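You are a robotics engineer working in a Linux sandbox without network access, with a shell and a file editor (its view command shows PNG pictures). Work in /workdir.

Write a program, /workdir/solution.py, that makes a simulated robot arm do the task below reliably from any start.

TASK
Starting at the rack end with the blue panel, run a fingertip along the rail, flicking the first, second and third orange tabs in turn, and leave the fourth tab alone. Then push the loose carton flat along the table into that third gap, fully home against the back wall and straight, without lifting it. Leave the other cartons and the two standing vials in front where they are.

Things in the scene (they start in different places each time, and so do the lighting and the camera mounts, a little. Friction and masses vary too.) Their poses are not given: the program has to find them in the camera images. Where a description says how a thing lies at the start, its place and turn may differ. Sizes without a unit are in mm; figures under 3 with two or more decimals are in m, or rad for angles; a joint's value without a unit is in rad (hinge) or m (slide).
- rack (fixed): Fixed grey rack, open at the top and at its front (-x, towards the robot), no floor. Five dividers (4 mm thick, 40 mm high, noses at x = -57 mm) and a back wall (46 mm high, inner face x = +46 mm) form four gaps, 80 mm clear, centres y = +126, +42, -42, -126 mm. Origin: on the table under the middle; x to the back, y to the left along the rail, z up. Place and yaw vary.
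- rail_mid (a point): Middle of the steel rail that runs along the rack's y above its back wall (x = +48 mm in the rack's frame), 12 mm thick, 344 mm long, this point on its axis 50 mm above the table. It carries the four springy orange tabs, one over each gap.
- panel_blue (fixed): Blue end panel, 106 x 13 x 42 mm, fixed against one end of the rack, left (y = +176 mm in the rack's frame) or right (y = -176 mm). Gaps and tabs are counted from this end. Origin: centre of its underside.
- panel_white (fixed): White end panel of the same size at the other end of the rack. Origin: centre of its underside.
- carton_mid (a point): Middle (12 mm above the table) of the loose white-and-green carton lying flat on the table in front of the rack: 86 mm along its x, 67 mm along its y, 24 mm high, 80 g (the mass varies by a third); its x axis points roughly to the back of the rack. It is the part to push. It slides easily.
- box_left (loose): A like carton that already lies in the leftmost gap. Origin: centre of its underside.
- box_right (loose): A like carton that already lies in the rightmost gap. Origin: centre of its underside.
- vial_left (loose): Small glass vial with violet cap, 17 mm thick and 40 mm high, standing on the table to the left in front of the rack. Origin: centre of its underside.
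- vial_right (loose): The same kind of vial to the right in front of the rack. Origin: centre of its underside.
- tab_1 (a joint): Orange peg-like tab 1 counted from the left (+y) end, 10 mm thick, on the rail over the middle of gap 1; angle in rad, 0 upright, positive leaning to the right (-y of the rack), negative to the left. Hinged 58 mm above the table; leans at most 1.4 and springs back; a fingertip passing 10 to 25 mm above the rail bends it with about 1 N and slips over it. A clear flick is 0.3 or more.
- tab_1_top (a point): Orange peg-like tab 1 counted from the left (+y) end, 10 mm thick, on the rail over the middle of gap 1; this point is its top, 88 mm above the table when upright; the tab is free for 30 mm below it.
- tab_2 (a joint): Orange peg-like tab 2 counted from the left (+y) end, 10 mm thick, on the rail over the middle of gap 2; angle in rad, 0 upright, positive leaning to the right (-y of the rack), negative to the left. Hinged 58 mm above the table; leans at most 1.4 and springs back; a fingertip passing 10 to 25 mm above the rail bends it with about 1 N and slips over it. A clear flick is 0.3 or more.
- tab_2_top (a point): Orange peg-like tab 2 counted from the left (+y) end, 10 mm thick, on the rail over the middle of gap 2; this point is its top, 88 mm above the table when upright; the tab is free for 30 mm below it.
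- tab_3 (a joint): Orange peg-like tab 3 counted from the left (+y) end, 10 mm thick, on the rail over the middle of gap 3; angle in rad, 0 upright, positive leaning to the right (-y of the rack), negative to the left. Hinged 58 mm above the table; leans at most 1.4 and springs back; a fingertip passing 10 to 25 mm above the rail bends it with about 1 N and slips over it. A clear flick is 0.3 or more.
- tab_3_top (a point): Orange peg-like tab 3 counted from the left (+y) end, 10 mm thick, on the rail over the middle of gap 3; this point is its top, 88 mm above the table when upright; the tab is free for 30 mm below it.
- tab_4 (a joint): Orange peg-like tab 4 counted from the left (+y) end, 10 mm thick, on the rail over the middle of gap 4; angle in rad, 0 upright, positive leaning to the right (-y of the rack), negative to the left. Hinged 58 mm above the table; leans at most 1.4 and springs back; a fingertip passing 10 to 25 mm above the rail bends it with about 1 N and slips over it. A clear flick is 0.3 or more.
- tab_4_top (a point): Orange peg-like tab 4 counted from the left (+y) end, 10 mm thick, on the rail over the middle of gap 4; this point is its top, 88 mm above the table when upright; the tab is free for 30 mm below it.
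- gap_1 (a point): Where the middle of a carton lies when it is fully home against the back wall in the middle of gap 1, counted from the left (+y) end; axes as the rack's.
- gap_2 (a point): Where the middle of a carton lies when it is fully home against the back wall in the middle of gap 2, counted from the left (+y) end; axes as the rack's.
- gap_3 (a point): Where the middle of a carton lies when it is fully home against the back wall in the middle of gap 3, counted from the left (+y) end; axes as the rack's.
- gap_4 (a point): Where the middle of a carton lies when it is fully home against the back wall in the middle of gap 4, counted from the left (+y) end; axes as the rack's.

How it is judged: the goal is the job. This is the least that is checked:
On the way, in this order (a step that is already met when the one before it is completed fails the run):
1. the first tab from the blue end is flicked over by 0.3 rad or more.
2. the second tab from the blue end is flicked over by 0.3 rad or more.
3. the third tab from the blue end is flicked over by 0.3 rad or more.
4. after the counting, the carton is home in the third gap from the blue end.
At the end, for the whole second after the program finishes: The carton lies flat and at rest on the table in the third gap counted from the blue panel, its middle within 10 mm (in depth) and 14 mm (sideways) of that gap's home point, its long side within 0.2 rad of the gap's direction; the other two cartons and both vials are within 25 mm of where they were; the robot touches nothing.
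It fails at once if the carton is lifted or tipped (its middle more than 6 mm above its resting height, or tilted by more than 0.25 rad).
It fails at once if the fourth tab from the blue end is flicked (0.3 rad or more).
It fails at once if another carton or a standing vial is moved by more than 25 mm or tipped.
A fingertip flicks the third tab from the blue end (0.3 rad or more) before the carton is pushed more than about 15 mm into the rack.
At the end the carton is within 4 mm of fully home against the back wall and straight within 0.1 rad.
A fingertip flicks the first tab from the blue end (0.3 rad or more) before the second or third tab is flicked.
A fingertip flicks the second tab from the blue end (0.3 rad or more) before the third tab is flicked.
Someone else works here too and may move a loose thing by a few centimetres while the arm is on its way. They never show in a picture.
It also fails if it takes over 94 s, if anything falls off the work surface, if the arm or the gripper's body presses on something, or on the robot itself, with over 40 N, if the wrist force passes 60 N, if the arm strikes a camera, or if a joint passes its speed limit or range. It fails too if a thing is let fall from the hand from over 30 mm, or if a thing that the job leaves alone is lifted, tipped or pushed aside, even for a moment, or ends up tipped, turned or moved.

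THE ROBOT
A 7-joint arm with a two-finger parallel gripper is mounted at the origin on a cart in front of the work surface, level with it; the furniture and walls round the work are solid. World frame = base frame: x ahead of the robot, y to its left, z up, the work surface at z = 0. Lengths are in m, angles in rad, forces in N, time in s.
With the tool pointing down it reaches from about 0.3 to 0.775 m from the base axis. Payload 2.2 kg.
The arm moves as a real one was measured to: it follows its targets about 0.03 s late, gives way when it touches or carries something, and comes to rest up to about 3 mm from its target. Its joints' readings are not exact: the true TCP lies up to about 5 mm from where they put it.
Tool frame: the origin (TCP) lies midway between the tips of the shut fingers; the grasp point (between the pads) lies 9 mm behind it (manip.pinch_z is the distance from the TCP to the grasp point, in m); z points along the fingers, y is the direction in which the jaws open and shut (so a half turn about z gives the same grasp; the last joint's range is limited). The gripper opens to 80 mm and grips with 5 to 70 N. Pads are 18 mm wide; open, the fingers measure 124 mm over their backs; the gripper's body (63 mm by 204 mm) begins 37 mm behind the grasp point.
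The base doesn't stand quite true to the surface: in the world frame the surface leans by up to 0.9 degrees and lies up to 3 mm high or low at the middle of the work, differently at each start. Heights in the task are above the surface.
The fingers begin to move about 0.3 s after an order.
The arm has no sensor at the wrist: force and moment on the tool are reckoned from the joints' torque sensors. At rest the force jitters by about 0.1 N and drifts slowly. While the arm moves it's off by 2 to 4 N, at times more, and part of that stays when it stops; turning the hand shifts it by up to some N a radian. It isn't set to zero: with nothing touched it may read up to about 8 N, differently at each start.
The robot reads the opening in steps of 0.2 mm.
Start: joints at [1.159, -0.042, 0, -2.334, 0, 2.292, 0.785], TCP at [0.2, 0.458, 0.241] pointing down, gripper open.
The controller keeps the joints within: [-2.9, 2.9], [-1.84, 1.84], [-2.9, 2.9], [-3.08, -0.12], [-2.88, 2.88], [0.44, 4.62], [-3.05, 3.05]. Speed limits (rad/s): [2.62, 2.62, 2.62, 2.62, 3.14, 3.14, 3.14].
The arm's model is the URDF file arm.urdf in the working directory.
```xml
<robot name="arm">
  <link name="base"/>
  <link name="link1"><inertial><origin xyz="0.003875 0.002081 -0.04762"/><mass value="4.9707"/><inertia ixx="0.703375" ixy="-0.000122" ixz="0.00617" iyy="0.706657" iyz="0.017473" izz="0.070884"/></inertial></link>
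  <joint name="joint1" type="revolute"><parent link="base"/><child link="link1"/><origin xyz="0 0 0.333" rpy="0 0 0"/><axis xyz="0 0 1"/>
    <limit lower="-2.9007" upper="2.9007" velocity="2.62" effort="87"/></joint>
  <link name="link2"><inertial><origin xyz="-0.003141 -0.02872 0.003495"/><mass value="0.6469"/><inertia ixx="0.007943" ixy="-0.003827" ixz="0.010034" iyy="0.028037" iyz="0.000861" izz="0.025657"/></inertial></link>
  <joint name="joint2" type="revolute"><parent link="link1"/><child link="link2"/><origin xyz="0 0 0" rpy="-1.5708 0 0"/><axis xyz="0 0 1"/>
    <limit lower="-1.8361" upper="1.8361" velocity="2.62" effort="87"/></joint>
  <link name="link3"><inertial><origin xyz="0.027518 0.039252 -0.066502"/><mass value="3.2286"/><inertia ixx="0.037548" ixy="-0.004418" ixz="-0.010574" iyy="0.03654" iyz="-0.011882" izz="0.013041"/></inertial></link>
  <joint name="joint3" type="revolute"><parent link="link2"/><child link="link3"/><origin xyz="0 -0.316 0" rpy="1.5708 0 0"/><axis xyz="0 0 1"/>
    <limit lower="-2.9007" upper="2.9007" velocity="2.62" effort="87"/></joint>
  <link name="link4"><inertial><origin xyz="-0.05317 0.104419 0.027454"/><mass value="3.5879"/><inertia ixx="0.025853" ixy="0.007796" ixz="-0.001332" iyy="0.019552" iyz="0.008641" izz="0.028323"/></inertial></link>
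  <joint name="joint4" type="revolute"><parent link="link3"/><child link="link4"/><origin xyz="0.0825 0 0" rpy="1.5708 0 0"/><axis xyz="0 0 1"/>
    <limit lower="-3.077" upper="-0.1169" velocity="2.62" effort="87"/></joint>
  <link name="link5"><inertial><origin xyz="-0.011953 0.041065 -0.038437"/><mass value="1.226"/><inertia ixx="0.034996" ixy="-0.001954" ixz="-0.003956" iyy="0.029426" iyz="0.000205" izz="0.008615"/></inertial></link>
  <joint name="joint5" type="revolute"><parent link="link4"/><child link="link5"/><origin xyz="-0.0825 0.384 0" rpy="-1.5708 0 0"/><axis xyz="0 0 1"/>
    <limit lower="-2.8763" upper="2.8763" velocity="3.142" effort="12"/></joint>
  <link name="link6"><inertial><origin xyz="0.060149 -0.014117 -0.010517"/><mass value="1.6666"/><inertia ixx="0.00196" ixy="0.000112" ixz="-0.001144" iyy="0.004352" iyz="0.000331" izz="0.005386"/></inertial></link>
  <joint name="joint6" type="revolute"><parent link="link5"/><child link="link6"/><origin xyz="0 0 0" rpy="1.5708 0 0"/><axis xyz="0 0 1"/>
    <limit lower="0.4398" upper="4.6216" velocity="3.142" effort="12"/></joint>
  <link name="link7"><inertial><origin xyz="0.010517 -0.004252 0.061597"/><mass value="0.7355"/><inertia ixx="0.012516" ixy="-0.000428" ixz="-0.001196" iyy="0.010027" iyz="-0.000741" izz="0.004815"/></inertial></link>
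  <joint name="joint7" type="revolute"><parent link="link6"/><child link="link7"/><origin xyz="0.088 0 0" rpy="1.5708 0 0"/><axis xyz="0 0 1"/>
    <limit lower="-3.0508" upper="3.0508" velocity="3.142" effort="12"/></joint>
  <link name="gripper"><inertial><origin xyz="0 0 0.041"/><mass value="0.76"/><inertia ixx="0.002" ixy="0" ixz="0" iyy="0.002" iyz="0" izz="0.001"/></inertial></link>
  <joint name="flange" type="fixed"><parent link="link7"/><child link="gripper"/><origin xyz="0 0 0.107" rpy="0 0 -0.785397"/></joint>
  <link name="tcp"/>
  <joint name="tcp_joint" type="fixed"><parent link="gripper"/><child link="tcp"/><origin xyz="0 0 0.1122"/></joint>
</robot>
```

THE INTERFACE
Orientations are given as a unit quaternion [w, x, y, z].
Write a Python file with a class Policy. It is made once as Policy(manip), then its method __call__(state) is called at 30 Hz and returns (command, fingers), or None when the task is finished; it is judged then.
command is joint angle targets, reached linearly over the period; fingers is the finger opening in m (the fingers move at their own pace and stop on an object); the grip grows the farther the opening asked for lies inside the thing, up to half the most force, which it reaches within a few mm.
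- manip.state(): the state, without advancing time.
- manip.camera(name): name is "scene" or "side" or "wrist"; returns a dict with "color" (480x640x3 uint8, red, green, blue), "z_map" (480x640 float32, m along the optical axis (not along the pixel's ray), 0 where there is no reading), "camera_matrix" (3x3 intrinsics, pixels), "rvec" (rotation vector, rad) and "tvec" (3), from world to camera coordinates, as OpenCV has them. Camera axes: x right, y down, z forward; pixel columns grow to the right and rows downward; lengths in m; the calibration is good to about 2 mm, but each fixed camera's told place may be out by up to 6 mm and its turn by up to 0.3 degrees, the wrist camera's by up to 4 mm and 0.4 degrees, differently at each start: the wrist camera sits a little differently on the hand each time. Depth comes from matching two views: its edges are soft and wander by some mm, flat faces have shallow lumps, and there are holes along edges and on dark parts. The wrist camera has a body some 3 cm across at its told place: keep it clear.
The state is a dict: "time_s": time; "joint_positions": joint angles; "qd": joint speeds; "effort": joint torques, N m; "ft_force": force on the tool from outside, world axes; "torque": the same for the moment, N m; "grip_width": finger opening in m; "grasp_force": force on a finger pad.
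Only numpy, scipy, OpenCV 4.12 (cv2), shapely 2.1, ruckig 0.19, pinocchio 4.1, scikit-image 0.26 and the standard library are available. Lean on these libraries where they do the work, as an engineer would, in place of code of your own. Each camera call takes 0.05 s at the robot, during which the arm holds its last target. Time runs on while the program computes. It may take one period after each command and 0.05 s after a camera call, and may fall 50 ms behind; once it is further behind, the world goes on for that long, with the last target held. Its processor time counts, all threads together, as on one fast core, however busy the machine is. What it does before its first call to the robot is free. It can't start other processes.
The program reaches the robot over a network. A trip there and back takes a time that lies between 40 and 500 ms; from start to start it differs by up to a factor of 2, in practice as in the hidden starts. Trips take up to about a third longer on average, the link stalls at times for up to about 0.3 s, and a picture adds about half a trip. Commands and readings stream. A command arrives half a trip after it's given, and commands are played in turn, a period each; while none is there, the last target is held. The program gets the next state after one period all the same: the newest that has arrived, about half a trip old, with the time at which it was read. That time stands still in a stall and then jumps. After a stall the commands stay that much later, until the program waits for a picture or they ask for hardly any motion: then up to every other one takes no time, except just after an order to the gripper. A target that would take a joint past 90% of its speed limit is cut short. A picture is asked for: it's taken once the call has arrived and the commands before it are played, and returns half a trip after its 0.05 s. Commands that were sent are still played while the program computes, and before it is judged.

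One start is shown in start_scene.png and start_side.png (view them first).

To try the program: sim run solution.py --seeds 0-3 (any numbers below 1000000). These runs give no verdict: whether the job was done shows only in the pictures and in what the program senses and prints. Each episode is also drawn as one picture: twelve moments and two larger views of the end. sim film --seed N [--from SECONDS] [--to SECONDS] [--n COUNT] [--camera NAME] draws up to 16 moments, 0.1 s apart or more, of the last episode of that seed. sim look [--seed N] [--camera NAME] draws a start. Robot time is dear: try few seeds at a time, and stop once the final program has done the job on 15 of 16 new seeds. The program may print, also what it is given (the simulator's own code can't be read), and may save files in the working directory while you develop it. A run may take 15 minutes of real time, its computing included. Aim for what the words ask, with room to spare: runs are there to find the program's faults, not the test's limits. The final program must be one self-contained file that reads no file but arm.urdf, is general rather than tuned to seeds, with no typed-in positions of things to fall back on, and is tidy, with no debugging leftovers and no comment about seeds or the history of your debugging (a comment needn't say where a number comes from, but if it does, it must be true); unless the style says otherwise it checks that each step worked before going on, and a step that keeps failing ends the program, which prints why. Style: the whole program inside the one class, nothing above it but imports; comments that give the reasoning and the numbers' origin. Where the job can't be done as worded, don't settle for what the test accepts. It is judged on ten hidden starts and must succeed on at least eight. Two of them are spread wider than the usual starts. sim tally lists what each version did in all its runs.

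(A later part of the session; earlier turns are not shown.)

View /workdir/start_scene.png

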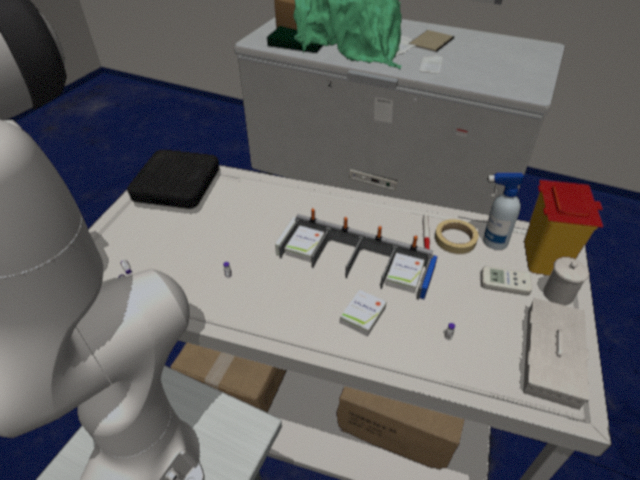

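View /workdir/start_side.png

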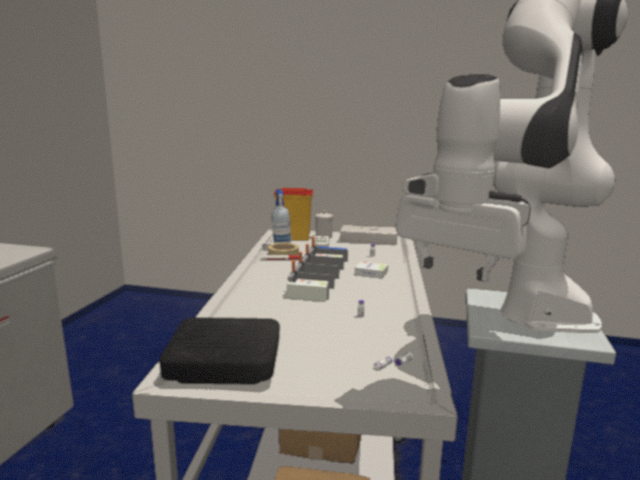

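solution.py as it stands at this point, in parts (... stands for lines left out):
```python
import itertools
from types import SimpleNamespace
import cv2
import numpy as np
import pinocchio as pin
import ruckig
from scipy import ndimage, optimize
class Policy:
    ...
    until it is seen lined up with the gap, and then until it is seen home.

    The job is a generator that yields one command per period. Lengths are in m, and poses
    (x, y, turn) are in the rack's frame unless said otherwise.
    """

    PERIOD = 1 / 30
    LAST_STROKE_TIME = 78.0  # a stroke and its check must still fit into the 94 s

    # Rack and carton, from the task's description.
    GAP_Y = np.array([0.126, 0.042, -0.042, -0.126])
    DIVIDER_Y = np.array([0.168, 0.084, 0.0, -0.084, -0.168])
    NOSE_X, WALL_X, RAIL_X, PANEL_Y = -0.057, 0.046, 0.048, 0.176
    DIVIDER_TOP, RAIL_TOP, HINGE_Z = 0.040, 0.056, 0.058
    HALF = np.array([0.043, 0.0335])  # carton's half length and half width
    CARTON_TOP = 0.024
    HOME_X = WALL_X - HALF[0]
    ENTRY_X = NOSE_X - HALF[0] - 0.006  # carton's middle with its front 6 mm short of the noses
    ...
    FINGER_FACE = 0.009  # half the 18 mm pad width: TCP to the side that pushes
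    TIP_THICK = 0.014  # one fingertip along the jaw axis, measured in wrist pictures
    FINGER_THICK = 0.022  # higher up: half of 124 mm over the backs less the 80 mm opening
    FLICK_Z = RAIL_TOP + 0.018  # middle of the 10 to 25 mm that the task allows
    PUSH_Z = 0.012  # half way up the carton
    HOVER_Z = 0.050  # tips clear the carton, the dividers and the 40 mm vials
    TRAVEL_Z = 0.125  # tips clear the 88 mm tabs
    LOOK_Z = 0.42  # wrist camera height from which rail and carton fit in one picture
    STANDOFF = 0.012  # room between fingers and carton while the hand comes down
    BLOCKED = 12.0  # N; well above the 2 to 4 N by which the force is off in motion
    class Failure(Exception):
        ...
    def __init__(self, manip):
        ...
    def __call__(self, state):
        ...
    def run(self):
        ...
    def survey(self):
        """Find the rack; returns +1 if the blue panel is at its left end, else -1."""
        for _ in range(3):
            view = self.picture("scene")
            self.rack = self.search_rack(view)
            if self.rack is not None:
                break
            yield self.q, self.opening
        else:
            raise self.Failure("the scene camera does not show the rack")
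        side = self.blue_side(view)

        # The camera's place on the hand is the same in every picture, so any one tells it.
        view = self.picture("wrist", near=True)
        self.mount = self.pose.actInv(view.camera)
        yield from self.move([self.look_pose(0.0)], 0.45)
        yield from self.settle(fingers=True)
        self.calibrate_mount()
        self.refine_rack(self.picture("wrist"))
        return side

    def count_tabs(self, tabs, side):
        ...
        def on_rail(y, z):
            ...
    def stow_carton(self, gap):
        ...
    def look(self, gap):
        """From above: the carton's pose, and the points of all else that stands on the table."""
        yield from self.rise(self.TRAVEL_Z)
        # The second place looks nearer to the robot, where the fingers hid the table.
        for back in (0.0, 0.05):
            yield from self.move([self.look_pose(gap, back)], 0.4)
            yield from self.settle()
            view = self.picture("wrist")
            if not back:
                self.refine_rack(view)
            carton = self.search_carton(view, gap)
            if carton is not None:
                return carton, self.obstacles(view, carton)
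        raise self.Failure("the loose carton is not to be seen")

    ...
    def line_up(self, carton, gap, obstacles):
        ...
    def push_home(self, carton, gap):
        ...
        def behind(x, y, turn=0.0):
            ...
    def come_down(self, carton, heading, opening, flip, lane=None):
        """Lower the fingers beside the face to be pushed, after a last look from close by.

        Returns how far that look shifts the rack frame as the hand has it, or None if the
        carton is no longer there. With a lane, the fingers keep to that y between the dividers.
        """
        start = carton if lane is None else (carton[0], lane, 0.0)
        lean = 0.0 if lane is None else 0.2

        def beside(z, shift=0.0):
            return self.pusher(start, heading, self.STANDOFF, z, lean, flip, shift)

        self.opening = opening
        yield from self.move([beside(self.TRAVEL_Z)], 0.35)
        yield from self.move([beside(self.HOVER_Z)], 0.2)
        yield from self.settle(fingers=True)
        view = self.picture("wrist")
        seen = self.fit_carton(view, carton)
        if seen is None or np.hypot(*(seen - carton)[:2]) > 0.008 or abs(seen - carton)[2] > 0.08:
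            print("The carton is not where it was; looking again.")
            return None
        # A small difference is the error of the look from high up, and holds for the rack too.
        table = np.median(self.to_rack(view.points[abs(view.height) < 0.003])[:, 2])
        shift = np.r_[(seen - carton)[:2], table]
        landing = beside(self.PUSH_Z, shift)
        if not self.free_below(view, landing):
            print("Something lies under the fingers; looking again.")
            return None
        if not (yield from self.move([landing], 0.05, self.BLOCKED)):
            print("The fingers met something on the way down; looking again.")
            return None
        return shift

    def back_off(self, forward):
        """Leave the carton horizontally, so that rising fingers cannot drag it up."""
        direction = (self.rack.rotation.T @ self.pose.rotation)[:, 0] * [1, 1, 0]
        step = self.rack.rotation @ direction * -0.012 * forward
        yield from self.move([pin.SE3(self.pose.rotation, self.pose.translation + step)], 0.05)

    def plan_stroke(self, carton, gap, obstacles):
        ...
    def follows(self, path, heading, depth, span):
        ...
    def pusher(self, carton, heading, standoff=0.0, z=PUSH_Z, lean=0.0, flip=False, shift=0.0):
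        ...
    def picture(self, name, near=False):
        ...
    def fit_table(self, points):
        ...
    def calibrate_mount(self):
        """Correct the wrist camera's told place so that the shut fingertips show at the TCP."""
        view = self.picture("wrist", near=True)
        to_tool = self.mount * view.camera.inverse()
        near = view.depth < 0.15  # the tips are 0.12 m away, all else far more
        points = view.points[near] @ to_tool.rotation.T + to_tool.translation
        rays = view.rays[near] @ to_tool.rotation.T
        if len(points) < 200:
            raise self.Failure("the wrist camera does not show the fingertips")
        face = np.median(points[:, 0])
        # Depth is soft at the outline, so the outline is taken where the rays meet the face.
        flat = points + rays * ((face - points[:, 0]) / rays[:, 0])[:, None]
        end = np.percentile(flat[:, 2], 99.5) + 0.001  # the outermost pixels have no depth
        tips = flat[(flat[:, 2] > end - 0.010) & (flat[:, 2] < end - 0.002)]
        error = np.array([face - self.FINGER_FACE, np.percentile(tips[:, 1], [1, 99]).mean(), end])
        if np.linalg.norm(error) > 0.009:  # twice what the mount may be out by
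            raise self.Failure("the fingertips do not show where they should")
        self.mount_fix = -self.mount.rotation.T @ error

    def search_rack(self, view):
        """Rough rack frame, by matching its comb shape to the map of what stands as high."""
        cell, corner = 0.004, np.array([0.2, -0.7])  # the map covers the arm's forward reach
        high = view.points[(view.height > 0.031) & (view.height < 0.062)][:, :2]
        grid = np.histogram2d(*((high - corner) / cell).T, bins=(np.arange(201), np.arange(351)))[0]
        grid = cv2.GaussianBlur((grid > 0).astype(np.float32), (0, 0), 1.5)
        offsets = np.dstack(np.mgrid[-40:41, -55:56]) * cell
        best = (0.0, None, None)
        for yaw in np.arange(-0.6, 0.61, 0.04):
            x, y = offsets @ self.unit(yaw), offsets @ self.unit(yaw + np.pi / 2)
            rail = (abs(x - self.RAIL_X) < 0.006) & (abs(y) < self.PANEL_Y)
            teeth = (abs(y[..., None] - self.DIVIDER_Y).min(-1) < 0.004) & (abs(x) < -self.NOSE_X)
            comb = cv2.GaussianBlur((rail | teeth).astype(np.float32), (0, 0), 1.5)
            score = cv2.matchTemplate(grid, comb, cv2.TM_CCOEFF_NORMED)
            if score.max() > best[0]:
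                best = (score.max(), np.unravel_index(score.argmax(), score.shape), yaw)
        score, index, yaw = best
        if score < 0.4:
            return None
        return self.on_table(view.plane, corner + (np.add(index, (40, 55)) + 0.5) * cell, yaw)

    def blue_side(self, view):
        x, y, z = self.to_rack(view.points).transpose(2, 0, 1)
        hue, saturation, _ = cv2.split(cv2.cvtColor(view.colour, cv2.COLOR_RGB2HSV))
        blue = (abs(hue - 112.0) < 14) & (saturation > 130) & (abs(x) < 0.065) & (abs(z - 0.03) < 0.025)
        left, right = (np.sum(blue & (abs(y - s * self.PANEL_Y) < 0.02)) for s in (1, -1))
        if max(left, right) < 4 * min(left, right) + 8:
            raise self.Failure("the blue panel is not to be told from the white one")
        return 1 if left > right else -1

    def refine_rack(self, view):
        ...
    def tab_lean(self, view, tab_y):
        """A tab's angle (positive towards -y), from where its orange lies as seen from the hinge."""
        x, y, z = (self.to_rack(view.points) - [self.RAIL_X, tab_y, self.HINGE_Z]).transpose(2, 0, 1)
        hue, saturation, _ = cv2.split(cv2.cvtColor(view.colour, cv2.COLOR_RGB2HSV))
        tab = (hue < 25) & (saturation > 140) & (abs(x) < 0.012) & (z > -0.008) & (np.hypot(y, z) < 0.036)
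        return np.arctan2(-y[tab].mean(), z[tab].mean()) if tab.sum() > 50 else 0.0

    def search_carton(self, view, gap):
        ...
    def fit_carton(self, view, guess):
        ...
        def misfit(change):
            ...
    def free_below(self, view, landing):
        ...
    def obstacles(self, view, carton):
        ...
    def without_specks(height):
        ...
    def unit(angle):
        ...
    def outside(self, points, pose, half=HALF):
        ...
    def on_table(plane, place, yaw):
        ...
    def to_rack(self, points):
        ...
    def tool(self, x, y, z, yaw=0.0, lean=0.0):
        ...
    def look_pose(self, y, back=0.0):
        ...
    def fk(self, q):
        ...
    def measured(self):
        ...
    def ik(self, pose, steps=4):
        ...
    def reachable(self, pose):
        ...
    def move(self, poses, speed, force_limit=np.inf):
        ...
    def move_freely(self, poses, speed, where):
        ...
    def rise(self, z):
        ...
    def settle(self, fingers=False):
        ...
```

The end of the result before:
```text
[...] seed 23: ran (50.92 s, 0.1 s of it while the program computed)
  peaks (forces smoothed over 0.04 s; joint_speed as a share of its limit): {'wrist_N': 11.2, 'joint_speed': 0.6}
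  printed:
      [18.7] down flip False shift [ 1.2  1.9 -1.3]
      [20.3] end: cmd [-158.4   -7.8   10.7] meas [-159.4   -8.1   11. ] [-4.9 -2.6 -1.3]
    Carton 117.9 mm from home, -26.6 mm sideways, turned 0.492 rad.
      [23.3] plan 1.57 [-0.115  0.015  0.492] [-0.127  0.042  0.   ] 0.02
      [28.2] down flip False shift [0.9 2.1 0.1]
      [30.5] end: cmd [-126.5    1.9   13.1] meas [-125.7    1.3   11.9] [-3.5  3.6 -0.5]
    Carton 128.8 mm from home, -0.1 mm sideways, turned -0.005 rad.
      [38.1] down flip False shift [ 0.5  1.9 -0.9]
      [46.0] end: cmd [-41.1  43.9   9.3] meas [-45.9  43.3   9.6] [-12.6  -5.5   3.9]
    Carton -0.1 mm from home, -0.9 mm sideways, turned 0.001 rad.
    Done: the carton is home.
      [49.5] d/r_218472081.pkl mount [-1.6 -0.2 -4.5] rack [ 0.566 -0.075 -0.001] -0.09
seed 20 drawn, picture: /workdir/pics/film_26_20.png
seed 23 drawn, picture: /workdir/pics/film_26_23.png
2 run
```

```bash
cd /workdir; python - <<'E'
s=open('solution.py').read()
def R(a,b):
    global s
    assert s.count(a)==1,a
    s=s.replace(a,b)
R("LAST_STROKE_TIME = 78.0  # a stroke and its check must still fit into the 94 s","LAST_STROKE_TIME = 75.0  # a stroke and its check, up to 17 s, must fit into the 94 s")
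R("""        yield from self.move([self.look_pose(0.0)], 0.45)
""","""        # The first look is aimed further in, since the rail's place is only roughly known.
        yield from self.move([self.look_pose(0.0, back=-0.02)], 0.45)
""")
R("# twice what the mount","# over twice what the mount")
R("""    def back_off(self, forward):
        \"\"\"Leave the carton horizontally, so that rising fingers cannot drag it up.\"\"\"""","""    def back_off(self, forward):
        \"\"\"Leave the carton horizontally, so that rising fingers cannot drag it up.

        forward is +1 if the push went along the tool's x axis, -1 if against it.
        \"\"\"""")
R("""    def blue_side(self, view):
""","""    def blue_side(self, view):
        \"\"\"+1 if the left end panel is the blue one, -1 if the right is.\"\"\"
""")
open('solution.py','w').write(s)
t=s.replace("        if score < 0.4:","        print('score %.2f'%score,end=' ')\n        if score < 0.4:").replace("        if max(left, right) <","        print('blue',left,right,end=' ')\n        if max(left, right) <").replace("        return np.arctan2(-y[tab]","        print('tab',tab.sum(),np.percentile(saturation[tab],10),np.percentile(hue[tab],90),end=' ')\n        return np.arctan2(-y[tab]").replace("        return 1 if left","        print('sat',np.median(saturation[blue & (abs(abs(y)-.176)<.02)]),np.median(hue[blue & (abs(abs(y)-.176)<.02)]),end=' ')\n        return 1 if left")
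open('sol_m.py','w').write(t)
E
cat > marg.py <<'E'
import pickle,glob,numpy as np,pinocchio as pin
from sol_m import Policy
class M:
    def camera(s,n): return s.c
for f in sorted(glob.glob('d/s_*'))+sorted(glob.glob('d/r_*'))[:8]:
    L=pickle.load(open(f,'rb'))[0];m=M();p=Policy(m);m.c=L[0][1];v=p.picture('scene');p.rack=p.search_rack(v);sd=p.blue_side(v)
    if 'r_' in f:
        l=L[5];m.c=l[1];p.rack=pin.SE3(l[3]);p.mount_fix=l[4];p.tab_lean(p.picture('wrist',True),.042*sd)
    print()
E
python marg.py; sim run solution.py --seeds 100-107 | grep -v -e 'bent by' -e drawn
```

```text
score 0.87 blue 0 67 sat 198.0 110.0 
score 0.85 blue 20 0 sat 173.0 111.5 
score 0.87 blue 21 0 sat 179.0 111.0 
score 0.88 blue 0 43 sat 158.0 111.0 
score 0.87 blue 21 0 sat 175.0 111.0 
score 0.87 blue 0 30 sat 141.5 111.5 
score 0.88 blue 12 0 sat 154.5 111.0 
score 0.89 blue 0 40 sat 165.0 112.0 
score 0.87 blue 0 67 sat 198.0 110.0 tab 1342 187.0 11.0 
score 0.88 blue 0 43 sat 158.0 111.0 tab 1195 188.4 11.0 
score 0.87 blue 21 0 sat 177.0 110.0 tab 1001 193.0 11.0 
score 0.85 blue 27 0 sat 185.0 110.0 tab 1176 170.0 12.0 
score 0.88 blue 0 50 sat 158.0 111.0 tab 1266 193.0 11.0 
score 0.88 blue 20 0 sat 165.0 111.0 tab 1013 192.0 12.0 
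score 0.85 blue 0 72 sat 202.0 110.0 tab 929 196.0 11.0 
score 0.87 blue 0 74 sat 183.5 109.0 tab 915 189.4 11.0 
seed 100: ran (39.78 s, 0.07 s of it while the program computed)
  peaks (forces smoothed over 0.04 s; joint_speed as a share of its limit): {'wrist_N': 7.07, 'joint_speed': 0.59}
  printed:
    Carton 137.8 mm from home, 23.0 mm sideways, turned 0.161 rad.
    Carton 137.3 mm from home, -0.1 mm sideways, turned -0.004 rad.
    Carton -0.2 mm from home, -0.5 mm sideways, turned 0.003 rad.
    Done: the carton is home.
seed 101: ran (45.93 s, 0.1 s of it while the program computed)
  peaks (forces smoothed over 0.04 s; joint_speed as a share of its limit): {'wrist_N': 9.52, 'joint_speed': 0.61}
  printed:
    Carton 143.4 mm from home, -122.0 mm sideways, turned 0.152 rad.
    Carton 143.7 mm from home, -0.6 mm sideways, turned 0.005 rad.
    Carton -0.5 mm from home, 1.2 mm sideways, turned -0.003 rad.
    Done: the carton is home.
seed 102: ran (41.48 s, 0.1 s of it while the program computed)
  peaks (forces smoothed over 0.04 s; joint_speed as a share of its limit): {'wrist_N': 7.34, 'joint_speed': 0.61}
  printed:
    Carton 146.1 mm from home, -22.0 mm sideways, turned 0.107 rad.
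    Carton 146.6 mm from home, -0.3 mm sideways, turned 0.008 rad.
    Carton -0.2 mm from home, 1.0 mm sideways, turned -0.006 rad.
    Done: the carton is home.
seed 103: ran (43.05 s, 0.07 s of it while the program computed)
  peaks (forces smoothed over 0.04 s; joint_speed as a share of its limit): {'wrist_N': 7.76, 'joint_speed': 0.64}
  printed:
    Carton 147.1 mm from home, 104.2 mm sideways, turned -0.127 rad.
    Carton 148.3 mm from home, -0.4 mm sideways, turned -0.008 rad.
    Carton -0.4 mm from home, 0.1 mm sideways, turned -0.004 rad.
    Done: the carton is home.
seed 104: ran (41.72 s)
  peaks (forces smoothed over 0.04 s; joint_speed as a share of its limit): {'wrist_N': 8.7, 'joint_speed': 0.56}
  printed:
    Carton 144.6 mm from home, 77.9 mm sideways, turned 0.211 rad.
    Carton 144.6 mm from home, -0.5 mm sideways, turned -0.004 rad.
    Carton 0.1 mm from home, -0.5 mm sideways, turned -0.009 rad.
    Done: the carton is home.
seed 105: ran (40.66 s)
  peaks (forces smoothed over 0.04 s; joint_speed as a share of its limit): {'wrist_N': 7.25, 'joint_speed': 0.61}
  printed:
    Carton 141.5 mm from home, 11.8 mm sideways, turned -0.066 rad.
    Carton 141.5 mm from home, -0.8 mm sideways, turned 0.002 rad.
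    Carton 0.2 mm from home, 1.2 mm sideways, turned -0.008 rad.
    Done: the carton is home.
seed 106: ran (41.94 s, 0.18 s of it while the program computed)
  peaks (forces smoothed over 0.04 s; joint_speed as a share of its limit): {'wrist_N': 8.65, 'joint_speed': 0.64}
  printed:
    Carton 145.3 mm from home, 27.4 mm sideways, turned -0.189 rad.
    Carton 146.1 mm from home, -0.6 mm sideways, turned -0.007 rad.
    Carton 0.1 mm from home, 0.2 mm sideways, turned -0.000 rad.
    Done: the carton is home.
seed 107: ran (43.11 s, 0.07 s of it while the program computed)
  peaks (forces smoothed over 0.04 s; joint_speed as a share of its limit): {'wrist_N': 12.55, 'joint_speed': 0.6}
  printed:
    Carton 138.4 mm from home, -38.2 mm sideways, turned 0.098 rad.
    Carton 138.4 mm from home, 0.3 mm sideways, turned 0.002 rad.
    Carton -0.1 mm from home, 1.2 mm sideways, turned -0.007 rad.
    Done: the carton is home.
8 run
```

```bash
cd /workdir; python - <<'E'
s=open('solution.py').read()
def R(a,b):
    global s
    assert s.count(a)==1,a
    s=s.replace(a,b)
R("""            view = self.picture("scene")
            self.rack = self.search_rack(view)
""","""            self.rack = self.search_rack(self.picture("scene"))
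""")
R("        side = self.blue_side(view)\n","")
R("""        view = self.picture("wrist", near=True)
        self.mount = self.pose.actInv(view.camera)
""","""        self.mount = self.pose.actInv(self.picture("wrist", near=True).camera)
""")
R("""        self.refine_rack(self.picture("wrist"))
        return side
""","""        view = self.picture("wrist")
        self.refine_rack(view)
        return self.blue_side(view)
""")
R("(saturation > 130)","(saturation > 110)")
R("4 * min(left, right) + 8:","4 * min(left, right) + 40:")
open('solution.py','w').write(s)
open('sol_m.py','w').write(s.replace("        if max(left, right) <","        print((left.item(),right.item()),end=' ')\n        if max(left, right) <"))
E
python - <<'E'
import pickle,glob,pinocchio as pin
from sol_m import Policy
class M:
    def camera(s,n): return s.c
for f in sorted(glob.glob('d/r_*')):
    L=pickle.load(open(f,'rb'))[0];m=M();p=Policy(m);l=L[3];m.c=l[1];p.rack=pin.SE3(l[3]);p.mount_fix=l[4];v=p.picture('wrist');p.refine_rack(v);p.blue_side(v)
E
echo; cat solution.py; awk 'length>110' solution.py | wc -l
```

```text
(0, 611) (0, 580) (566, 0) (622, 0) (0, 629) (615, 0) (1, 642) (0, 605) (0, 623) (617, 0) (617, 0) (565, 0) (617, 0) (566, 0) (641, 0) (0, 619) 
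import itertools
from types import SimpleNamespace

import cv2
import numpy as np
import pinocchio as pin
import ruckig
from scipy import ndimage, optimize


class Policy:
    """Count three tabs from the blue end with a fingertip, then push the carton into that gap.

    The scene camera finds the rack roughly; the wrist camera, calibrated on the fingertips,
    does the rest. The carton is never gripped. It is pushed with the flat sides of two parted
    fingers: such a line contact sets its turn as well as its place. Look and push alternate
    until it is seen lined up with the gap, and then until it is seen home.

    The job is a generator that yields one command per period. Lengths are in m, and poses
    (x, y, turn) are in the rack's frame unless said otherwise.
    """

    PERIOD = 1 / 30
    LAST_STROKE_TIME = 75.0  # a stroke and its check, up to 17 s, must fit into the 94 s

    # Rack and carton, from the task's description.
    GAP_Y = np.array([0.126, 0.042, -0.042, -0.126])
    DIVIDER_Y = np.array([0.168, 0.084, 0.0, -0.084, -0.168])
    NOSE_X, WALL_X, RAIL_X, PANEL_Y = -0.057, 0.046, 0.048, 0.176
    DIVIDER_TOP, RAIL_TOP, HINGE_Z = 0.040, 0.056, 0.058
    HALF = np.array([0.043, 0.0335])  # carton's half length and half width
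    CARTON_TOP = 0.024
    HOME_X = WALL_X - HALF[0]
    ENTRY_X = NOSE_X - HALF[0] - 0.006  # carton's middle with its front 6 mm short of the noses

    # Hand.
    FINGER_FACE = 0.009  # half the 18 mm pad width: TCP to the side that pushes
    TIP_THICK = 0.014  # one fingertip along the jaw axis, measured in wrist pictures
    FINGER_THICK = 0.022  # higher up: half of 124 mm over the backs less the 80 mm opening

    FLICK_Z = RAIL_TOP + 0.018  # middle of the 10 to 25 mm that the task allows
    PUSH_Z = 0.012  # half way up the carton
    HOVER_Z = 0.050  # tips clear the carton, the dividers and the 40 mm vials
    TRAVEL_Z = 0.125  # tips clear the 88 mm tabs
    LOOK_Z = 0.42  # wrist camera height from which rail and carton fit in one picture
    STANDOFF = 0.012  # room between fingers and carton while the hand comes down
    BLOCKED = 12.0  # N; well above the 2 to 4 N by which the force is off in motion

    class Failure(Exception):
        """A step that cannot be completed; the text says why."""

    def __init__(self, manip):
        self.manip = manip
        self.model = pin.buildModelFromUrdf("arm.urdf")
        self.data = self.model.createData()
        self.tcp = self.model.getFrameId("tcp")
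        self.state = None
        self.q = None  # last joint target
        self.pose = None  # last tool target, world frame
        self.opening = 0.0
        self.mount = None  # wrist camera in the tool frame, as told
        self.mount_fix = np.zeros(3)  # what the told place lacks, camera axes
        self.rack = None  # rack frame in the world
        self.job = self.run()

    def __call__(self, state):
        self.state = state
        return next(self.job, None)

    # ------------------------------------------------------------------ the job

    def run(self):
        self.q = np.array(self.state["joint_positions"])
        self.pose = self.fk(self.q)
        try:
            side = yield from self.survey()
            tabs = self.GAP_Y[::side][:3]
            yield from self.count_tabs(tabs, side)
            yield from self.stow_carton(tabs[2])
        except self.Failure as why:
            print(f"Stopped: {why}.")
            if self.rack is not None:
                yield from self.rise(self.TRAVEL_Z)
        yield from self.settle()

    def survey(self):
        """Find the rack; returns +1 if the blue panel is at its left end, else -1."""
        for _ in range(3):
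            self.rack = self.search_rack(self.picture("scene"))
            if self.rack is not None:
                break
            yield self.q, self.opening
        else:
            raise self.Failure("the scene camera does not show the rack")

        # The camera's place on the hand is the same in every picture, so any one tells it.
        self.mount = self.pose.actInv(self.picture("wrist", near=True).camera)
        # The first look is aimed further in, since the rail's place is only roughly known.
        yield from self.move([self.look_pose(0.0, back=-0.02)], 0.45)
        yield from self.settle(fingers=True)
        self.calibrate_mount()
        view = self.picture("wrist")
        self.refine_rack(view)
        return self.blue_side(view)

    def count_tabs(self, tabs, side):
        """Run the shut fingertips along the rail, pausing on each tab to see it bent."""
        def on_rail(y, z):
            return self.tool(self.RAIL_X, y, z)

        # 47 mm from a tab the 28 mm wide tips are past its 30 mm reach, and still 18 mm
        # from the next tab.
        clear = 0.047 * side
        for number, y in enumerate(tabs, 1):
            for attempt in range(3):
                z = self.FLICK_Z - 0.003 * attempt  # a missed tab was passed too high
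                if number == 1 or attempt:
                    yield from self.rise(self.TRAVEL_Z)
                    yield from self.move([on_rail(y + clear, self.TRAVEL_Z)], 0.35)
                    yield from self.move_freely([on_rail(y + clear, z)], 0.08, "at the rail's start")
                yield from self.move_freely([on_rail(y, z)], 0.07, "along the rail")
                lean = side * self.tab_lean(self.picture("wrist", near=True), y)
                if lean > 0.45:  # the task's clear flick of 0.3, and room for error
                    print(f"Tab {number} bent by {lean:.2f} rad.")
                    break
            else:
                raise self.Failure(f"tab {number} was not seen to bend")
        yield from self.move_freely([on_rail(tabs[-1] - clear, z)], 0.07, "along the rail")

    def stow_carton(self, gap):
        """Look and push in turn until the carton is seen home in the gap at y = gap."""
        for _ in range(8):
            carton, obstacles = yield from self.look(gap)
            x, off, turn = carton - [0, gap, 0]
            print(f"Carton {1e3 * (self.HOME_X - x):.1f} mm from home, "
                  f"{1e3 * off:.1f} mm sideways, turned {turn:.3f} rad.")
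            inside = x > self.ENTRY_X + 0.020 and abs(off) < 0.012 and abs(turn) < 0.2
            if inside and x > self.HOME_X - 0.0025 and abs(turn) < 0.06:
                print("Done: the carton is home.")
                return
            if self.state["time_s"] > self.LAST_STROKE_TIME:
                raise self.Failure("no time is left for another push")
            # The gap leaves 6.5 mm on either side; the front corners may use 4.5 of them.
            if inside or (abs(off) + self.HALF[0] * abs(turn) < 0.0045):
                yield from self.push_home(carton, gap)
            else:
                yield from self.line_up(carton, gap, obstacles)
        raise self.Failure("the carton is not home after eight tries")

    def look(self, gap):
        """From above: the carton's pose, and the points of all else that stands on the table."""
        yield from self.rise(self.TRAVEL_Z)
        # The second place looks nearer to the robot, where the fingers hid the table.
        for back in (0.0, 0.05):
            yield from self.move([self.look_pose(gap, back)], 0.4)
            yield from self.settle()
            view = self.picture("wrist")
            if not back:
                self.refine_rack(view)
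            carton = self.search_carton(view, gap)
            if carton is not None:
                return carton, self.obstacles(view, carton)
        raise self.Failure("the loose carton is not to be seen")

    # ------------------------------------------------------------------ pushing

    def line_up(self, carton, gap, obstacles):
        """One stroke that brings the carton straight in front of the gap, or nearer to that."""
        heading, opening, path = self.plan_stroke(carton, gap, obstacles)
        # The fingers push as well with their far sides, should the last joint not reach.
        flip = bool(heading) and not all(self.reachable(self.pusher(c, heading)) for c in path[::6])
        shift = yield from self.come_down(carton, heading, opening, flip)
        if shift is None:
            return
        poses = [self.pusher(c, heading, flip=flip, shift=shift) for c in path]
        if not (yield from self.move(poses, 0.045, self.BLOCKED)):
            print("The line-up stroke is blocked.")
        else:
            # Joint friction stops the arm a little short; make that up once.
            yield from self.settle()
            short = self.pose.translation - self.measured().translation
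            yield from self.move([pin.SE3(self.pose.rotation, self.pose.translation + short)], 0.02)
        yield from self.back_off(-1 if flip else 1)

    def push_home(self, carton, gap):
        """Push the lined-up carton into the gap until the back wall is felt."""
        def behind(x, y, turn=0.0):
            # Held upright, the hand would put its camera on the tab; 0.2 rad of lean lifts it
            # clear. It comes on gradually, since near the base the elbow has no room for it.
            lean = np.interp(x, [self.ENTRY_X + 0.02, self.HOME_X - 0.04], [0.0, 0.2])
            return self.pusher((x, y, turn), 0.0, lean=lean, shift=shift)

        x, y, _ = carton
        # Parted by 22 mm the fingers measure 66 mm over their backs and fit into the gap.
        inside = x > self.ENTRY_X + 0.020
        shift = yield from self.come_down(carton, 0.0, 0.022, False, gap if inside else None)
        if shift is None:
            return
        # Centre the carton on the run-up, at a slant that friction is sure to hold.
        slack = 0.15 * max(self.ENTRY_X - x, 0.0)
        y = gap if inside else y + np.clip(gap - y, -slack, slack)

        # The link's delay lets the arm run on after a blockage is felt, so it goes slowly
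        # past the noses, and creeps up to the wall.
        legs = []
        if x < self.ENTRY_X:
            legs.append(([behind(*carton), behind(self.ENTRY_X, y)], 0.04))
        if not inside:
            legs.append(([behind(self.ENTRY_X + 0.020, y)], 0.018))
        first = max(x - self.STANDOFF, self.ENTRY_X + 0.020)
        legs.append(([behind(s, y) for s in np.linspace(first, self.HOME_X - 0.005, 12)], 0.045))
        for poses, speed in legs:
            if not (yield from self.move(poses, speed, self.BLOCKED)):
                print("The carton is blocked on its way in.")
                break
        else:
            yield from self.settle()
            # The arm gives way by about 2 N/mm, so even an unfelt wall is pressed only lightly.
            yield from self.move([behind(self.HOME_X + 0.010, y)], 0.006, 5.0)
        yield from self.back_off(1)

    def come_down(self, carton, heading, opening, flip, lane=None):
        """Lower the fingers beside the face to be pushed, after a last look from close by.

        Returns how far that look shifts the rack frame as the hand has it, or None if the
        carton is no longer there. With a lane, the fingers keep to that y between the dividers.
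        """
        start = carton if lane is None else (carton[0], lane, 0.0)
        lean = 0.0 if lane is None else 0.2

        def beside(z, shift=0.0):
            return self.pusher(start, heading, self.STANDOFF, z, lean, flip, shift)

        self.opening = opening
        yield from self.move([beside(self.TRAVEL_Z)], 0.35)
        yield from self.move([beside(self.HOVER_Z)], 0.2)
        yield from self.settle(fingers=True)
        view = self.picture("wrist")
        seen = self.fit_carton(view, carton)
        if seen is None or np.hypot(*(seen - carton)[:2]) > 0.008 or abs(seen - carton)[2] > 0.08:
            print("The carton is not where it was; looking again.")
            return None
        # A small difference is the error of the look from high up, and holds for the rack too.
        table = np.median(self.to_rack(view.points[abs(view.height) < 0.003])[:, 2])
        shift = np.r_[(seen - carton)[:2], table]
        landing = beside(self.PUSH_Z, shift)
        if not self.free_below(view, landing):
            print("Something lies under the fingers; looking again.")
            return None
        if not (yield from self.move([landing], 0.05, self.BLOCKED)):
            print("The fingers met something on the way down; looking again.")
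            return None
        return shift

    def back_off(self, forward):
        """Leave the carton horizontally, so that rising fingers cannot drag it up.

        forward is +1 if the push went along the tool's x axis, -1 if against it.
        """
        direction = (self.rack.rotation.T @ self.pose.rotation)[:, 0] * [1, 1, 0]
        step = self.rack.rotation @ direction * -0.012 * forward
        yield from self.move([pin.SE3(self.pose.rotation, self.pose.translation + step)], 0.05)

    def plan_stroke(self, carton, gap, obstacles):
        """The best line-up stroke: heading from the carton's x axis, jaw opening, carton poses.

        Every stroke ends with the carton straight. One that misses the gap's line buys the
        travel that turning needs, at the price of a further stroke; one that slants back buys
        room from the noses.
        """
        x, y, _ = carton
        options = []
        if x < self.ENTRY_X - 0.008:  # from behind, if there is a run-up
            options.append((0.0, 0.0, (self.ENTRY_X - 0.004, gap, 0.0)))
        for goal_y, back in itertools.product([gap, *(y + np.arange(-0.06, 0.061, 0.008))],
                                              np.arange(-0.012, 0.04, 0.004)):
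            cramped = max(x - back - (self.ENTRY_X - 0.012), 0.0)
            cost = 0.001 + abs(back) + 2 * cramped + 0.2 * (goal_y != gap) + 0.2 * abs(goal_y - gap)
            options.append((cost, np.copysign(np.pi / 2, goal_y - y), (x - back, goal_y, 0.0)))
        # A carton that starts close to something need only get no closer.
        room = min(0.003, self.outside(obstacles, carton).min() - 0.0005)
        share = np.linspace(0, 1, 13)[:, None]
        # Turn early, throughout, or only once clear of the noses.
        schedules = [np.hstack([share, share, turned])
                     for turned in (np.minimum(2 * share, 1), share, np.maximum(2 * share - 1, 0))]
        for (_, heading, goal), schedule in itertools.product(sorted(options), schedules):
            path = carton + (goal - carton) * schedule
            depth, half_face = self.HALF[::-1] if heading else self.HALF
            # Wide fingers steer best; narrow ones get past the noses.
            for opening in (2 * (half_face - 0.004 - self.TIP_THICK), 0.016):
                if not (self.follows(path, heading, depth, opening / 2 + self.TIP_THICK)
                        and all(self.outside(obstacles, c).min() > room for c in path)):
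< truncated lines 294-375 >
...ps = flat[(flat[:, 2] > end - 0.010) & (flat[:, 2] < end - 0.002)]
        error = np.array([face - self.FINGER_FACE, np.percentile(tips[:, 1], [1, 99]).mean(), end])
        if np.linalg.norm(error) > 0.009:  # over twice what the mount may be out by
            raise self.Failure("the fingertips do not show where they should")
        self.mount_fix = -self.mount.rotation.T @ error

    def search_rack(self, view):
        """Rough rack frame, by matching its comb shape to the map of what stands as high."""
        cell, corner = 0.004, np.array([0.2, -0.7])  # the map covers the arm's forward reach
        high = view.points[(view.height > 0.031) & (view.height < 0.062)][:, :2]
        grid = np.histogram2d(*((high - corner) / cell).T, bins=(np.arange(201), np.arange(351)))[0]
        grid = cv2.GaussianBlur((grid > 0).astype(np.float32), (0, 0), 1.5)
        offsets = np.dstack(np.mgrid[-40:41, -55:56]) * cell
        best = (0.0, None, None)
        for yaw in np.arange(-0.6, 0.61, 0.04):
            x, y = offsets @ self.unit(yaw), offsets @ self.unit(yaw + np.pi / 2)
            rail = (abs(x - self.RAIL_X) < 0.006) & (abs(y) < self.PANEL_Y)
            teeth = (abs(y[..., None] - self.DIVIDER_Y).min(-1) < 0.004) & (abs(x) < -self.NOSE_X)
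            comb = cv2.GaussianBlur((rail | teeth).astype(np.float32), (0, 0), 1.5)
            score = cv2.matchTemplate(grid, comb, cv2.TM_CCOEFF_NORMED)
            if score.max() > best[0]:
                best = (score.max(), np.unravel_index(score.argmax(), score.shape), yaw)
        score, index, yaw = best
        if score < 0.4:
            return None
        return self.on_table(view.plane, corner + (np.add(index, (40, 55)) + 0.5) * cell, yaw)

    def blue_side(self, view):
        """+1 if the left end panel is the blue one, -1 if the right is."""
        x, y, z = self.to_rack(view.points).transpose(2, 0, 1)
        hue, saturation, _ = cv2.split(cv2.cvtColor(view.colour, cv2.COLOR_RGB2HSV))
        blue = (abs(hue - 112.0) < 14) & (saturation > 110) & (abs(x) < 0.065) & (abs(z - 0.03) < 0.025)
        left, right = (np.sum(blue & (abs(y - s * self.PANEL_Y) < 0.02)) for s in (1, -1))
        if max(left, right) < 4 * min(left, right) + 40:
            raise self.Failure("the blue panel is not to be told from the white one")
        return 1 if left > right else -1

    def refine_rack(self, view):
        """Fit the rack frame to the tops of the three inner dividers and of the rail."""
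        teeth = view.points[abs(view.height - self.DIVIDER_TOP) < 0.005]
        # The round rail shows its near side: on average its axis lies 4 mm further along the rays.
        rail = (view.points + 0.004 * view.rays)[abs(view.height - self.RAIL_TOP) < 0.004]
        for band in (0.020, 0.008, 0.005):
            x, y, _ = self.to_rack(teeth).T
            off = y - self.DIVIDER_Y[abs(y[:, None] - self.DIVIDER_Y).argmin(1)]
            on = (abs(off) < band) & (abs(y) < 0.11) & (x > self.NOSE_X - band) & (x < 0.03)
            u, v, _ = self.to_rack(rail).T
            along = (abs(u - self.RAIL_X) < band + 0.004) & (abs(v) < 0.16)
            if on.sum() < 30 or along.sum() < 100:
                raise self.Failure("the wrist camera does not show the rack")
            # A small motion (dx, dy, da) moves a divider by dy + da x, the rail by dx - da y.
            terms = np.r_[np.c_[0 * x, 0 * x + 1, x][on], np.c_[0 * v + 1, 0 * v, -v][along]]
            dx, dy, da = np.linalg.lstsq(terms, np.r_[off[on], u[along] - self.RAIL_X], rcond=None)[0]
            yaw = np.arctan2(self.rack.rotation[1, 0], self.rack.rotation[0, 0]) + da
            self.rack = self.on_table(view.plane, self.rack.act(np.array([dx, dy, 0]))[:2], yaw)

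    def tab_lean(self, view, tab_y):
        """A tab's angle (positive towards -y), from where its orange lies as seen from the hinge."""
        x, y, z = (self.to_rack(view.points) - [self.RAIL_X, tab_y, self.HINGE_Z]).transpose(2, 0, 1)
        hue, saturation, _ = cv2.split(cv2.cvtColor(view.colour, cv2.COLOR_RGB2HSV))
        tab = (hue < 25) & (saturation > 140) & (abs(x) < 0.012) & (z > -0.008) & (np.hypot(y, z) < 0.036)
        return np.arctan2(-y[tab].mean(), z[tab].mean()) if tab.sum() > 50 else 0.0

    def search_carton(self, view, gap):
        """Pose of the carton-sized top that is in front of the rack or in the gap, or None."""
        points = self.to_rack(view.points)[..., :2]
        top = ndimage.binary_opening(abs(self.without_specks(view.height) - self.CARTON_TOP) < 0.005,
                                     iterations=2)
        labels, count = ndimage.label(top)
        for label in range(1, count + 1):
            patch = points[(labels == label) & np.isfinite(view.height)]
            middle, size, angle = cv2.minAreaRect(patch.astype(np.float32))
            loose = middle[0] < self.NOSE_X or abs(middle[1] - gap) < 0.04
            if loose and np.allclose(sorted(size), 2 * self.HALF[::-1], atol=0.012):
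                turn = np.radians(angle + 90 * (size[0] < size[1]))
                return self.fit_carton(view, np.r_[middle, (turn + np.pi / 2) % np.pi - np.pi / 2])
        return None

    def fit_carton(self, view, guess):
        """Fit the carton to as much of its outline as shows near the guess; None if none fits."""
        half_up = self.CARTON_TOP / 2
        height = self.without_specks(view.height)
        # The outline is where the height passes half the carton's, away from taller things and
        # from holes in the depth.
        spoilt = ndimage.binary_dilation(~(height < self.CARTON_TOP + 0.006), iterations=3)
        rays = []
        for a, b in ((np.s_[:-1], np.s_[1:]), (np.s_[:, :-1], np.s_[:, 1:])):
            cross = ((height[a] > half_up) != (height[b] > half_up)) & ~spoilt[a]
            share = ((half_up - height[a][cross]) / (height[b][cross] - height[a][cross]))[:, None]
            rays.append(view.rays[a][cross] * (1 - share) + view.rays[b][cross] * share)
        rays = np.concatenate(rays)
        # Such a ray grazes the top edge of a hidden face, or meets a visible face half way up.
        eye = view.camera.translation
        up = np.r_[-view.plane[:2], 1.0]
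        hits = np.array([self.to_rack(eye + rays * ((z + view.plane[2] - eye @ up) / (rays @ up))[:, None])
                         for z in (half_up, self.CARTON_TOP)])[..., :2]
        x, y = hits[0].T
        divider = (x > self.NOSE_X - 0.005) & (abs(y[:, None] - self.DIVIDER_Y).min(1) < 0.0055)
        hits = hits[:, ~divider & (abs(self.outside(hits, guess).min(0)) < 0.012)]
        if hits.shape[1] < 25:
            return None

        def misfit(change):
            # The last terms hold on to the guess in directions that the outline leaves open.
            return np.r_[self.outside(hits, guess + change).min(0), change * [0.3, 0.3, 0.01]]

        fit = optimize.least_squares(misfit, np.zeros(3), loss="soft_l1", f_scale=0.001,
                                     x_scale=[1, 1, 25])
        carton = guess + fit.x
        # A carton shifted along its visible edges fits them too, but leaves bare table showing.
        within = self.outside(self.to_rack(view.points)[..., :2], carton) < -0.004
        bare = np.sum(within & (height < half_up)) > 0.03 * within.sum()
        return None if bare or np.percentile(abs(fit.fun), 70) > 0.002 else carton

    def free_below(self, view, landing):
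        """Whether the place where the fingertips are to come down shows empty."""
        # The hovering fingers and their soft edges are left out.
        hand = ndimage.binary_dilation(view.height > self.HOVER_Z - 0.006, iterations=4)
        points = view.points[(view.height > self.PUSH_Z + 0.004) & ~hand]
        x, y, _ = abs((points - landing.translation) @ landing.rotation).T
        under = (x < self.FINGER_FACE + 0.002) & (y < self.opening / 2 + self.TIP_THICK + 0.001)
        return under.sum() < 20

    def obstacles(self, view, carton):
        """Points (x, y) of whatever the carton or the lowered fingers could run into."""
        points = self.to_rack(view.points[(view.height > self.PUSH_Z) & (view.height < self.TRAVEL_Z)])
        points = np.unique((points[:, :2] / 0.002).round(), axis=0) * 0.002
        # Soft edges blur the carton and the rack, so the dividers come from their known shape.
        points = points[(self.outside(points, carton) > 0.008)
                        & ((points[:, 0] < self.NOSE_X - 0.012) | (abs(points[:, 1]) > self.PANEL_Y))]
        dividers = itertools.product(np.arange(self.NOSE_X, self.WALL_X, 0.003),
                                     np.r_[self.DIVIDER_Y - 0.002, self.DIVIDER_Y + 0.002])
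        return np.r_[points, list(dividers)]

    @staticmethod
    def without_specks(height):
        """Heights with single missing pixels filled from their neighbours."""
        known = np.isfinite(height)
        weight = cv2.blur(known.astype(float), (3, 3))
        mean = cv2.blur(np.where(known, height, 0.0), (3, 3)) / np.maximum(weight, 0.1)
        return np.where(known, height, np.where(weight > 0.6, mean, np.nan))

    # ------------------------------------------------------------------ geometry

    @staticmethod
    def unit(angle):
        return np.array([np.cos(angle), np.sin(angle)])

    def outside(self, points, pose, half=HALF):
        """How far points lie outside a rectangle, by default the carton's (negative within)."""
        axes = np.array([self.unit(pose[2]), self.unit(pose[2] + np.pi / 2)])
        return (abs((points - pose[:2]) @ axes.T) - half).max(-1)

    @staticmethod
    def on_table(plane, place, yaw):
        """World frame of something that stands on the table plane."""
        lean = pin.exp3(np.array([plane[1], -plane[0], 0.0]))
        return pin.SE3(lean @ pin.rpy.rpyToMatrix(0.0, 0.0, yaw), np.r_[place, place @ plane[:2] + plane[2]])

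    def to_rack(self, points):
        return (points - self.rack.translation) @ self.rack.rotation

    def tool(self, x, y, z, yaw=0.0, lean=0.0):
        """World pose of the tool pointing down, its camera side to the yaw and raised by the lean."""
        return self.rack * pin.SE3(pin.rpy.rpyToMatrix(np.pi, -lean, yaw), np.array([x, y, z]))

    def look_pose(self, y, back=0.0):
        """Tool pose from which the wrist camera looks straight down in front of the rack."""
        pose = self.tool(-0.10 - back, y, self.LOOK_Z, lean=np.arccos(self.mount.rotation[2, 2]))
        return pin.SE3(pose.rotation, pose.translation - pose.rotation @ self.mount.translation)

    # ------------------------------------------------------------------ moving

    def fk(self, q):
        pin.framesForwardKinematics(self.model, self.data, q)
        return self.data.oMf[self.tcp].copy()

    def measured(self):
        return self.fk(np.array(self.state["joint_positions"]))

    def ik(self, pose, steps=4):
        """Joint angles near the last target that reach the pose, or None if there are none."""
        # Joint 3 is used sparingly and drawn back to zero, which keeps the elbow upright.
        ease = np.diag([1, 1, 0.05, 1, 1, 1, 1])
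        q = self.q * [1, 1, 0.98, 1, 1, 1, 1]
        for _ in range(steps):
            now = self.fk(q)
            error = np.r_[pose.translation - now.translation, pin.log3(pose.rotation @ now.rotation.T)]
            jacobian = pin.computeFrameJacobian(self.model, self.data, q, self.tcp, pin.LOCAL_WORLD_ALIGNED)
            change = ease @ jacobian.T @ np.linalg.solve(jacobian @ ease @ jacobian.T + 1e-5 * np.eye(6), error)
            q = q + change * 0.2 / max(abs(change).max(), 0.2)
        margin = min((q - self.model.lowerPositionLimit).min(), (self.model.upperPositionLimit - q).min())
        return q if margin > 0.03 and np.linalg.norm(error) < 0.002 else None

    def reachable(self, pose):
        """Whether the pose can be had with the last joint well inside its 3.05 rad."""
        q = self.ik(pose, 40)
        return q is not None and abs(q[6]) < 2.9

    def move(self, poses, speed, force_limit=np.inf):
        """Move the tool smoothly through the poses; False if the force changed by the limit."""
        poses = [self.pose, *poses]
        turns = [pin.log3(a.rotation.T @ b.rotation) for a, b in zip(poses, poses[1:])]
        # Turning counts as travel, at a rate that keeps it below 1.3 rad/s at any speed.
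        lengths = [max(np.linalg.norm(b.translation - a.translation),
                       np.linalg.norm(turn) * max(speed / 1.3, 0.06), 1e-6)
                   for a, b, turn in zip(poses, poses[1:], turns)]
        marks = np.r_[0.0, np.cumsum(lengths)]
        wish, timing = ruckig.InputParameter(1), ruckig.Trajectory(1)
        wish.target_position = [marks[-1]]
        wish.max_velocity, wish.max_acceleration, wish.max_jerk = [speed], [3 * speed], [18 * speed]
        ruckig.Ruckig(1).calculate(wish, timing)

        force = np.array(self.state["ft_force"])
        for t in np.arange(self.PERIOD, timing.duration + self.PERIOD, self.PERIOD):
            s = timing.at_time(min(t, timing.duration))[0][0]
            i = int(np.clip(np.searchsorted(marks, s) - 1, 0, len(lengths) - 1))
            a, b, share = poses[i], poses[i + 1], (s - marks[i]) / lengths[i]
            pose = pin.SE3(a.rotation @ pin.exp3(turns[i] * share),
                           a.translation + (b.translation - a.translation) * share)
            q = self.ik(pose)
            if q is None:
                raise self.Failure("the motion is beyond the arm's reach")
            # A step takes more periods if a joint would pass 2 rad/s (the lowest limit is 2.62).
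            periods = int(abs(q - self.q).max() / (2.0 * self.PERIOD)) + 1
            self.pose = pose
            for target in np.linspace(self.q, q, periods + 1)[1:]:
                self.q = target
                yield target, self.opening
            if np.linalg.norm(self.state["ft_force"] - force) > force_limit:
                return False
        return True

    def move_freely(self, poses, speed, where):
        if not (yield from self.move(poses, speed, self.BLOCKED)):
            raise self.Failure(f"the hand was blocked {where}")

    def rise(self, z):
        """Lift the tips straight up to at least z above the table."""
        lift = z - self.to_rack(self.pose.translation)[2]
        if lift > 0:
            step = self.rack.rotation[:, 2] * lift
            yield from self.move([pin.SE3(self.pose.rotation, self.pose.translation + step)], 0.2)

    def settle(self, fingers=False):
        """Hold until the delayed readings show the arm (and the fingers) at rest on target."""
        for _ in range(75):
            yield self.q, self.opening
            if (abs(self.state["joint_positions"] - self.q).max() < 0.015
                    and abs(self.state["qd"]).max() < 0.01
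                    and not (fingers and abs(self.state["grip_width"] - self.opening) > 0.0015)):
                return
1
```

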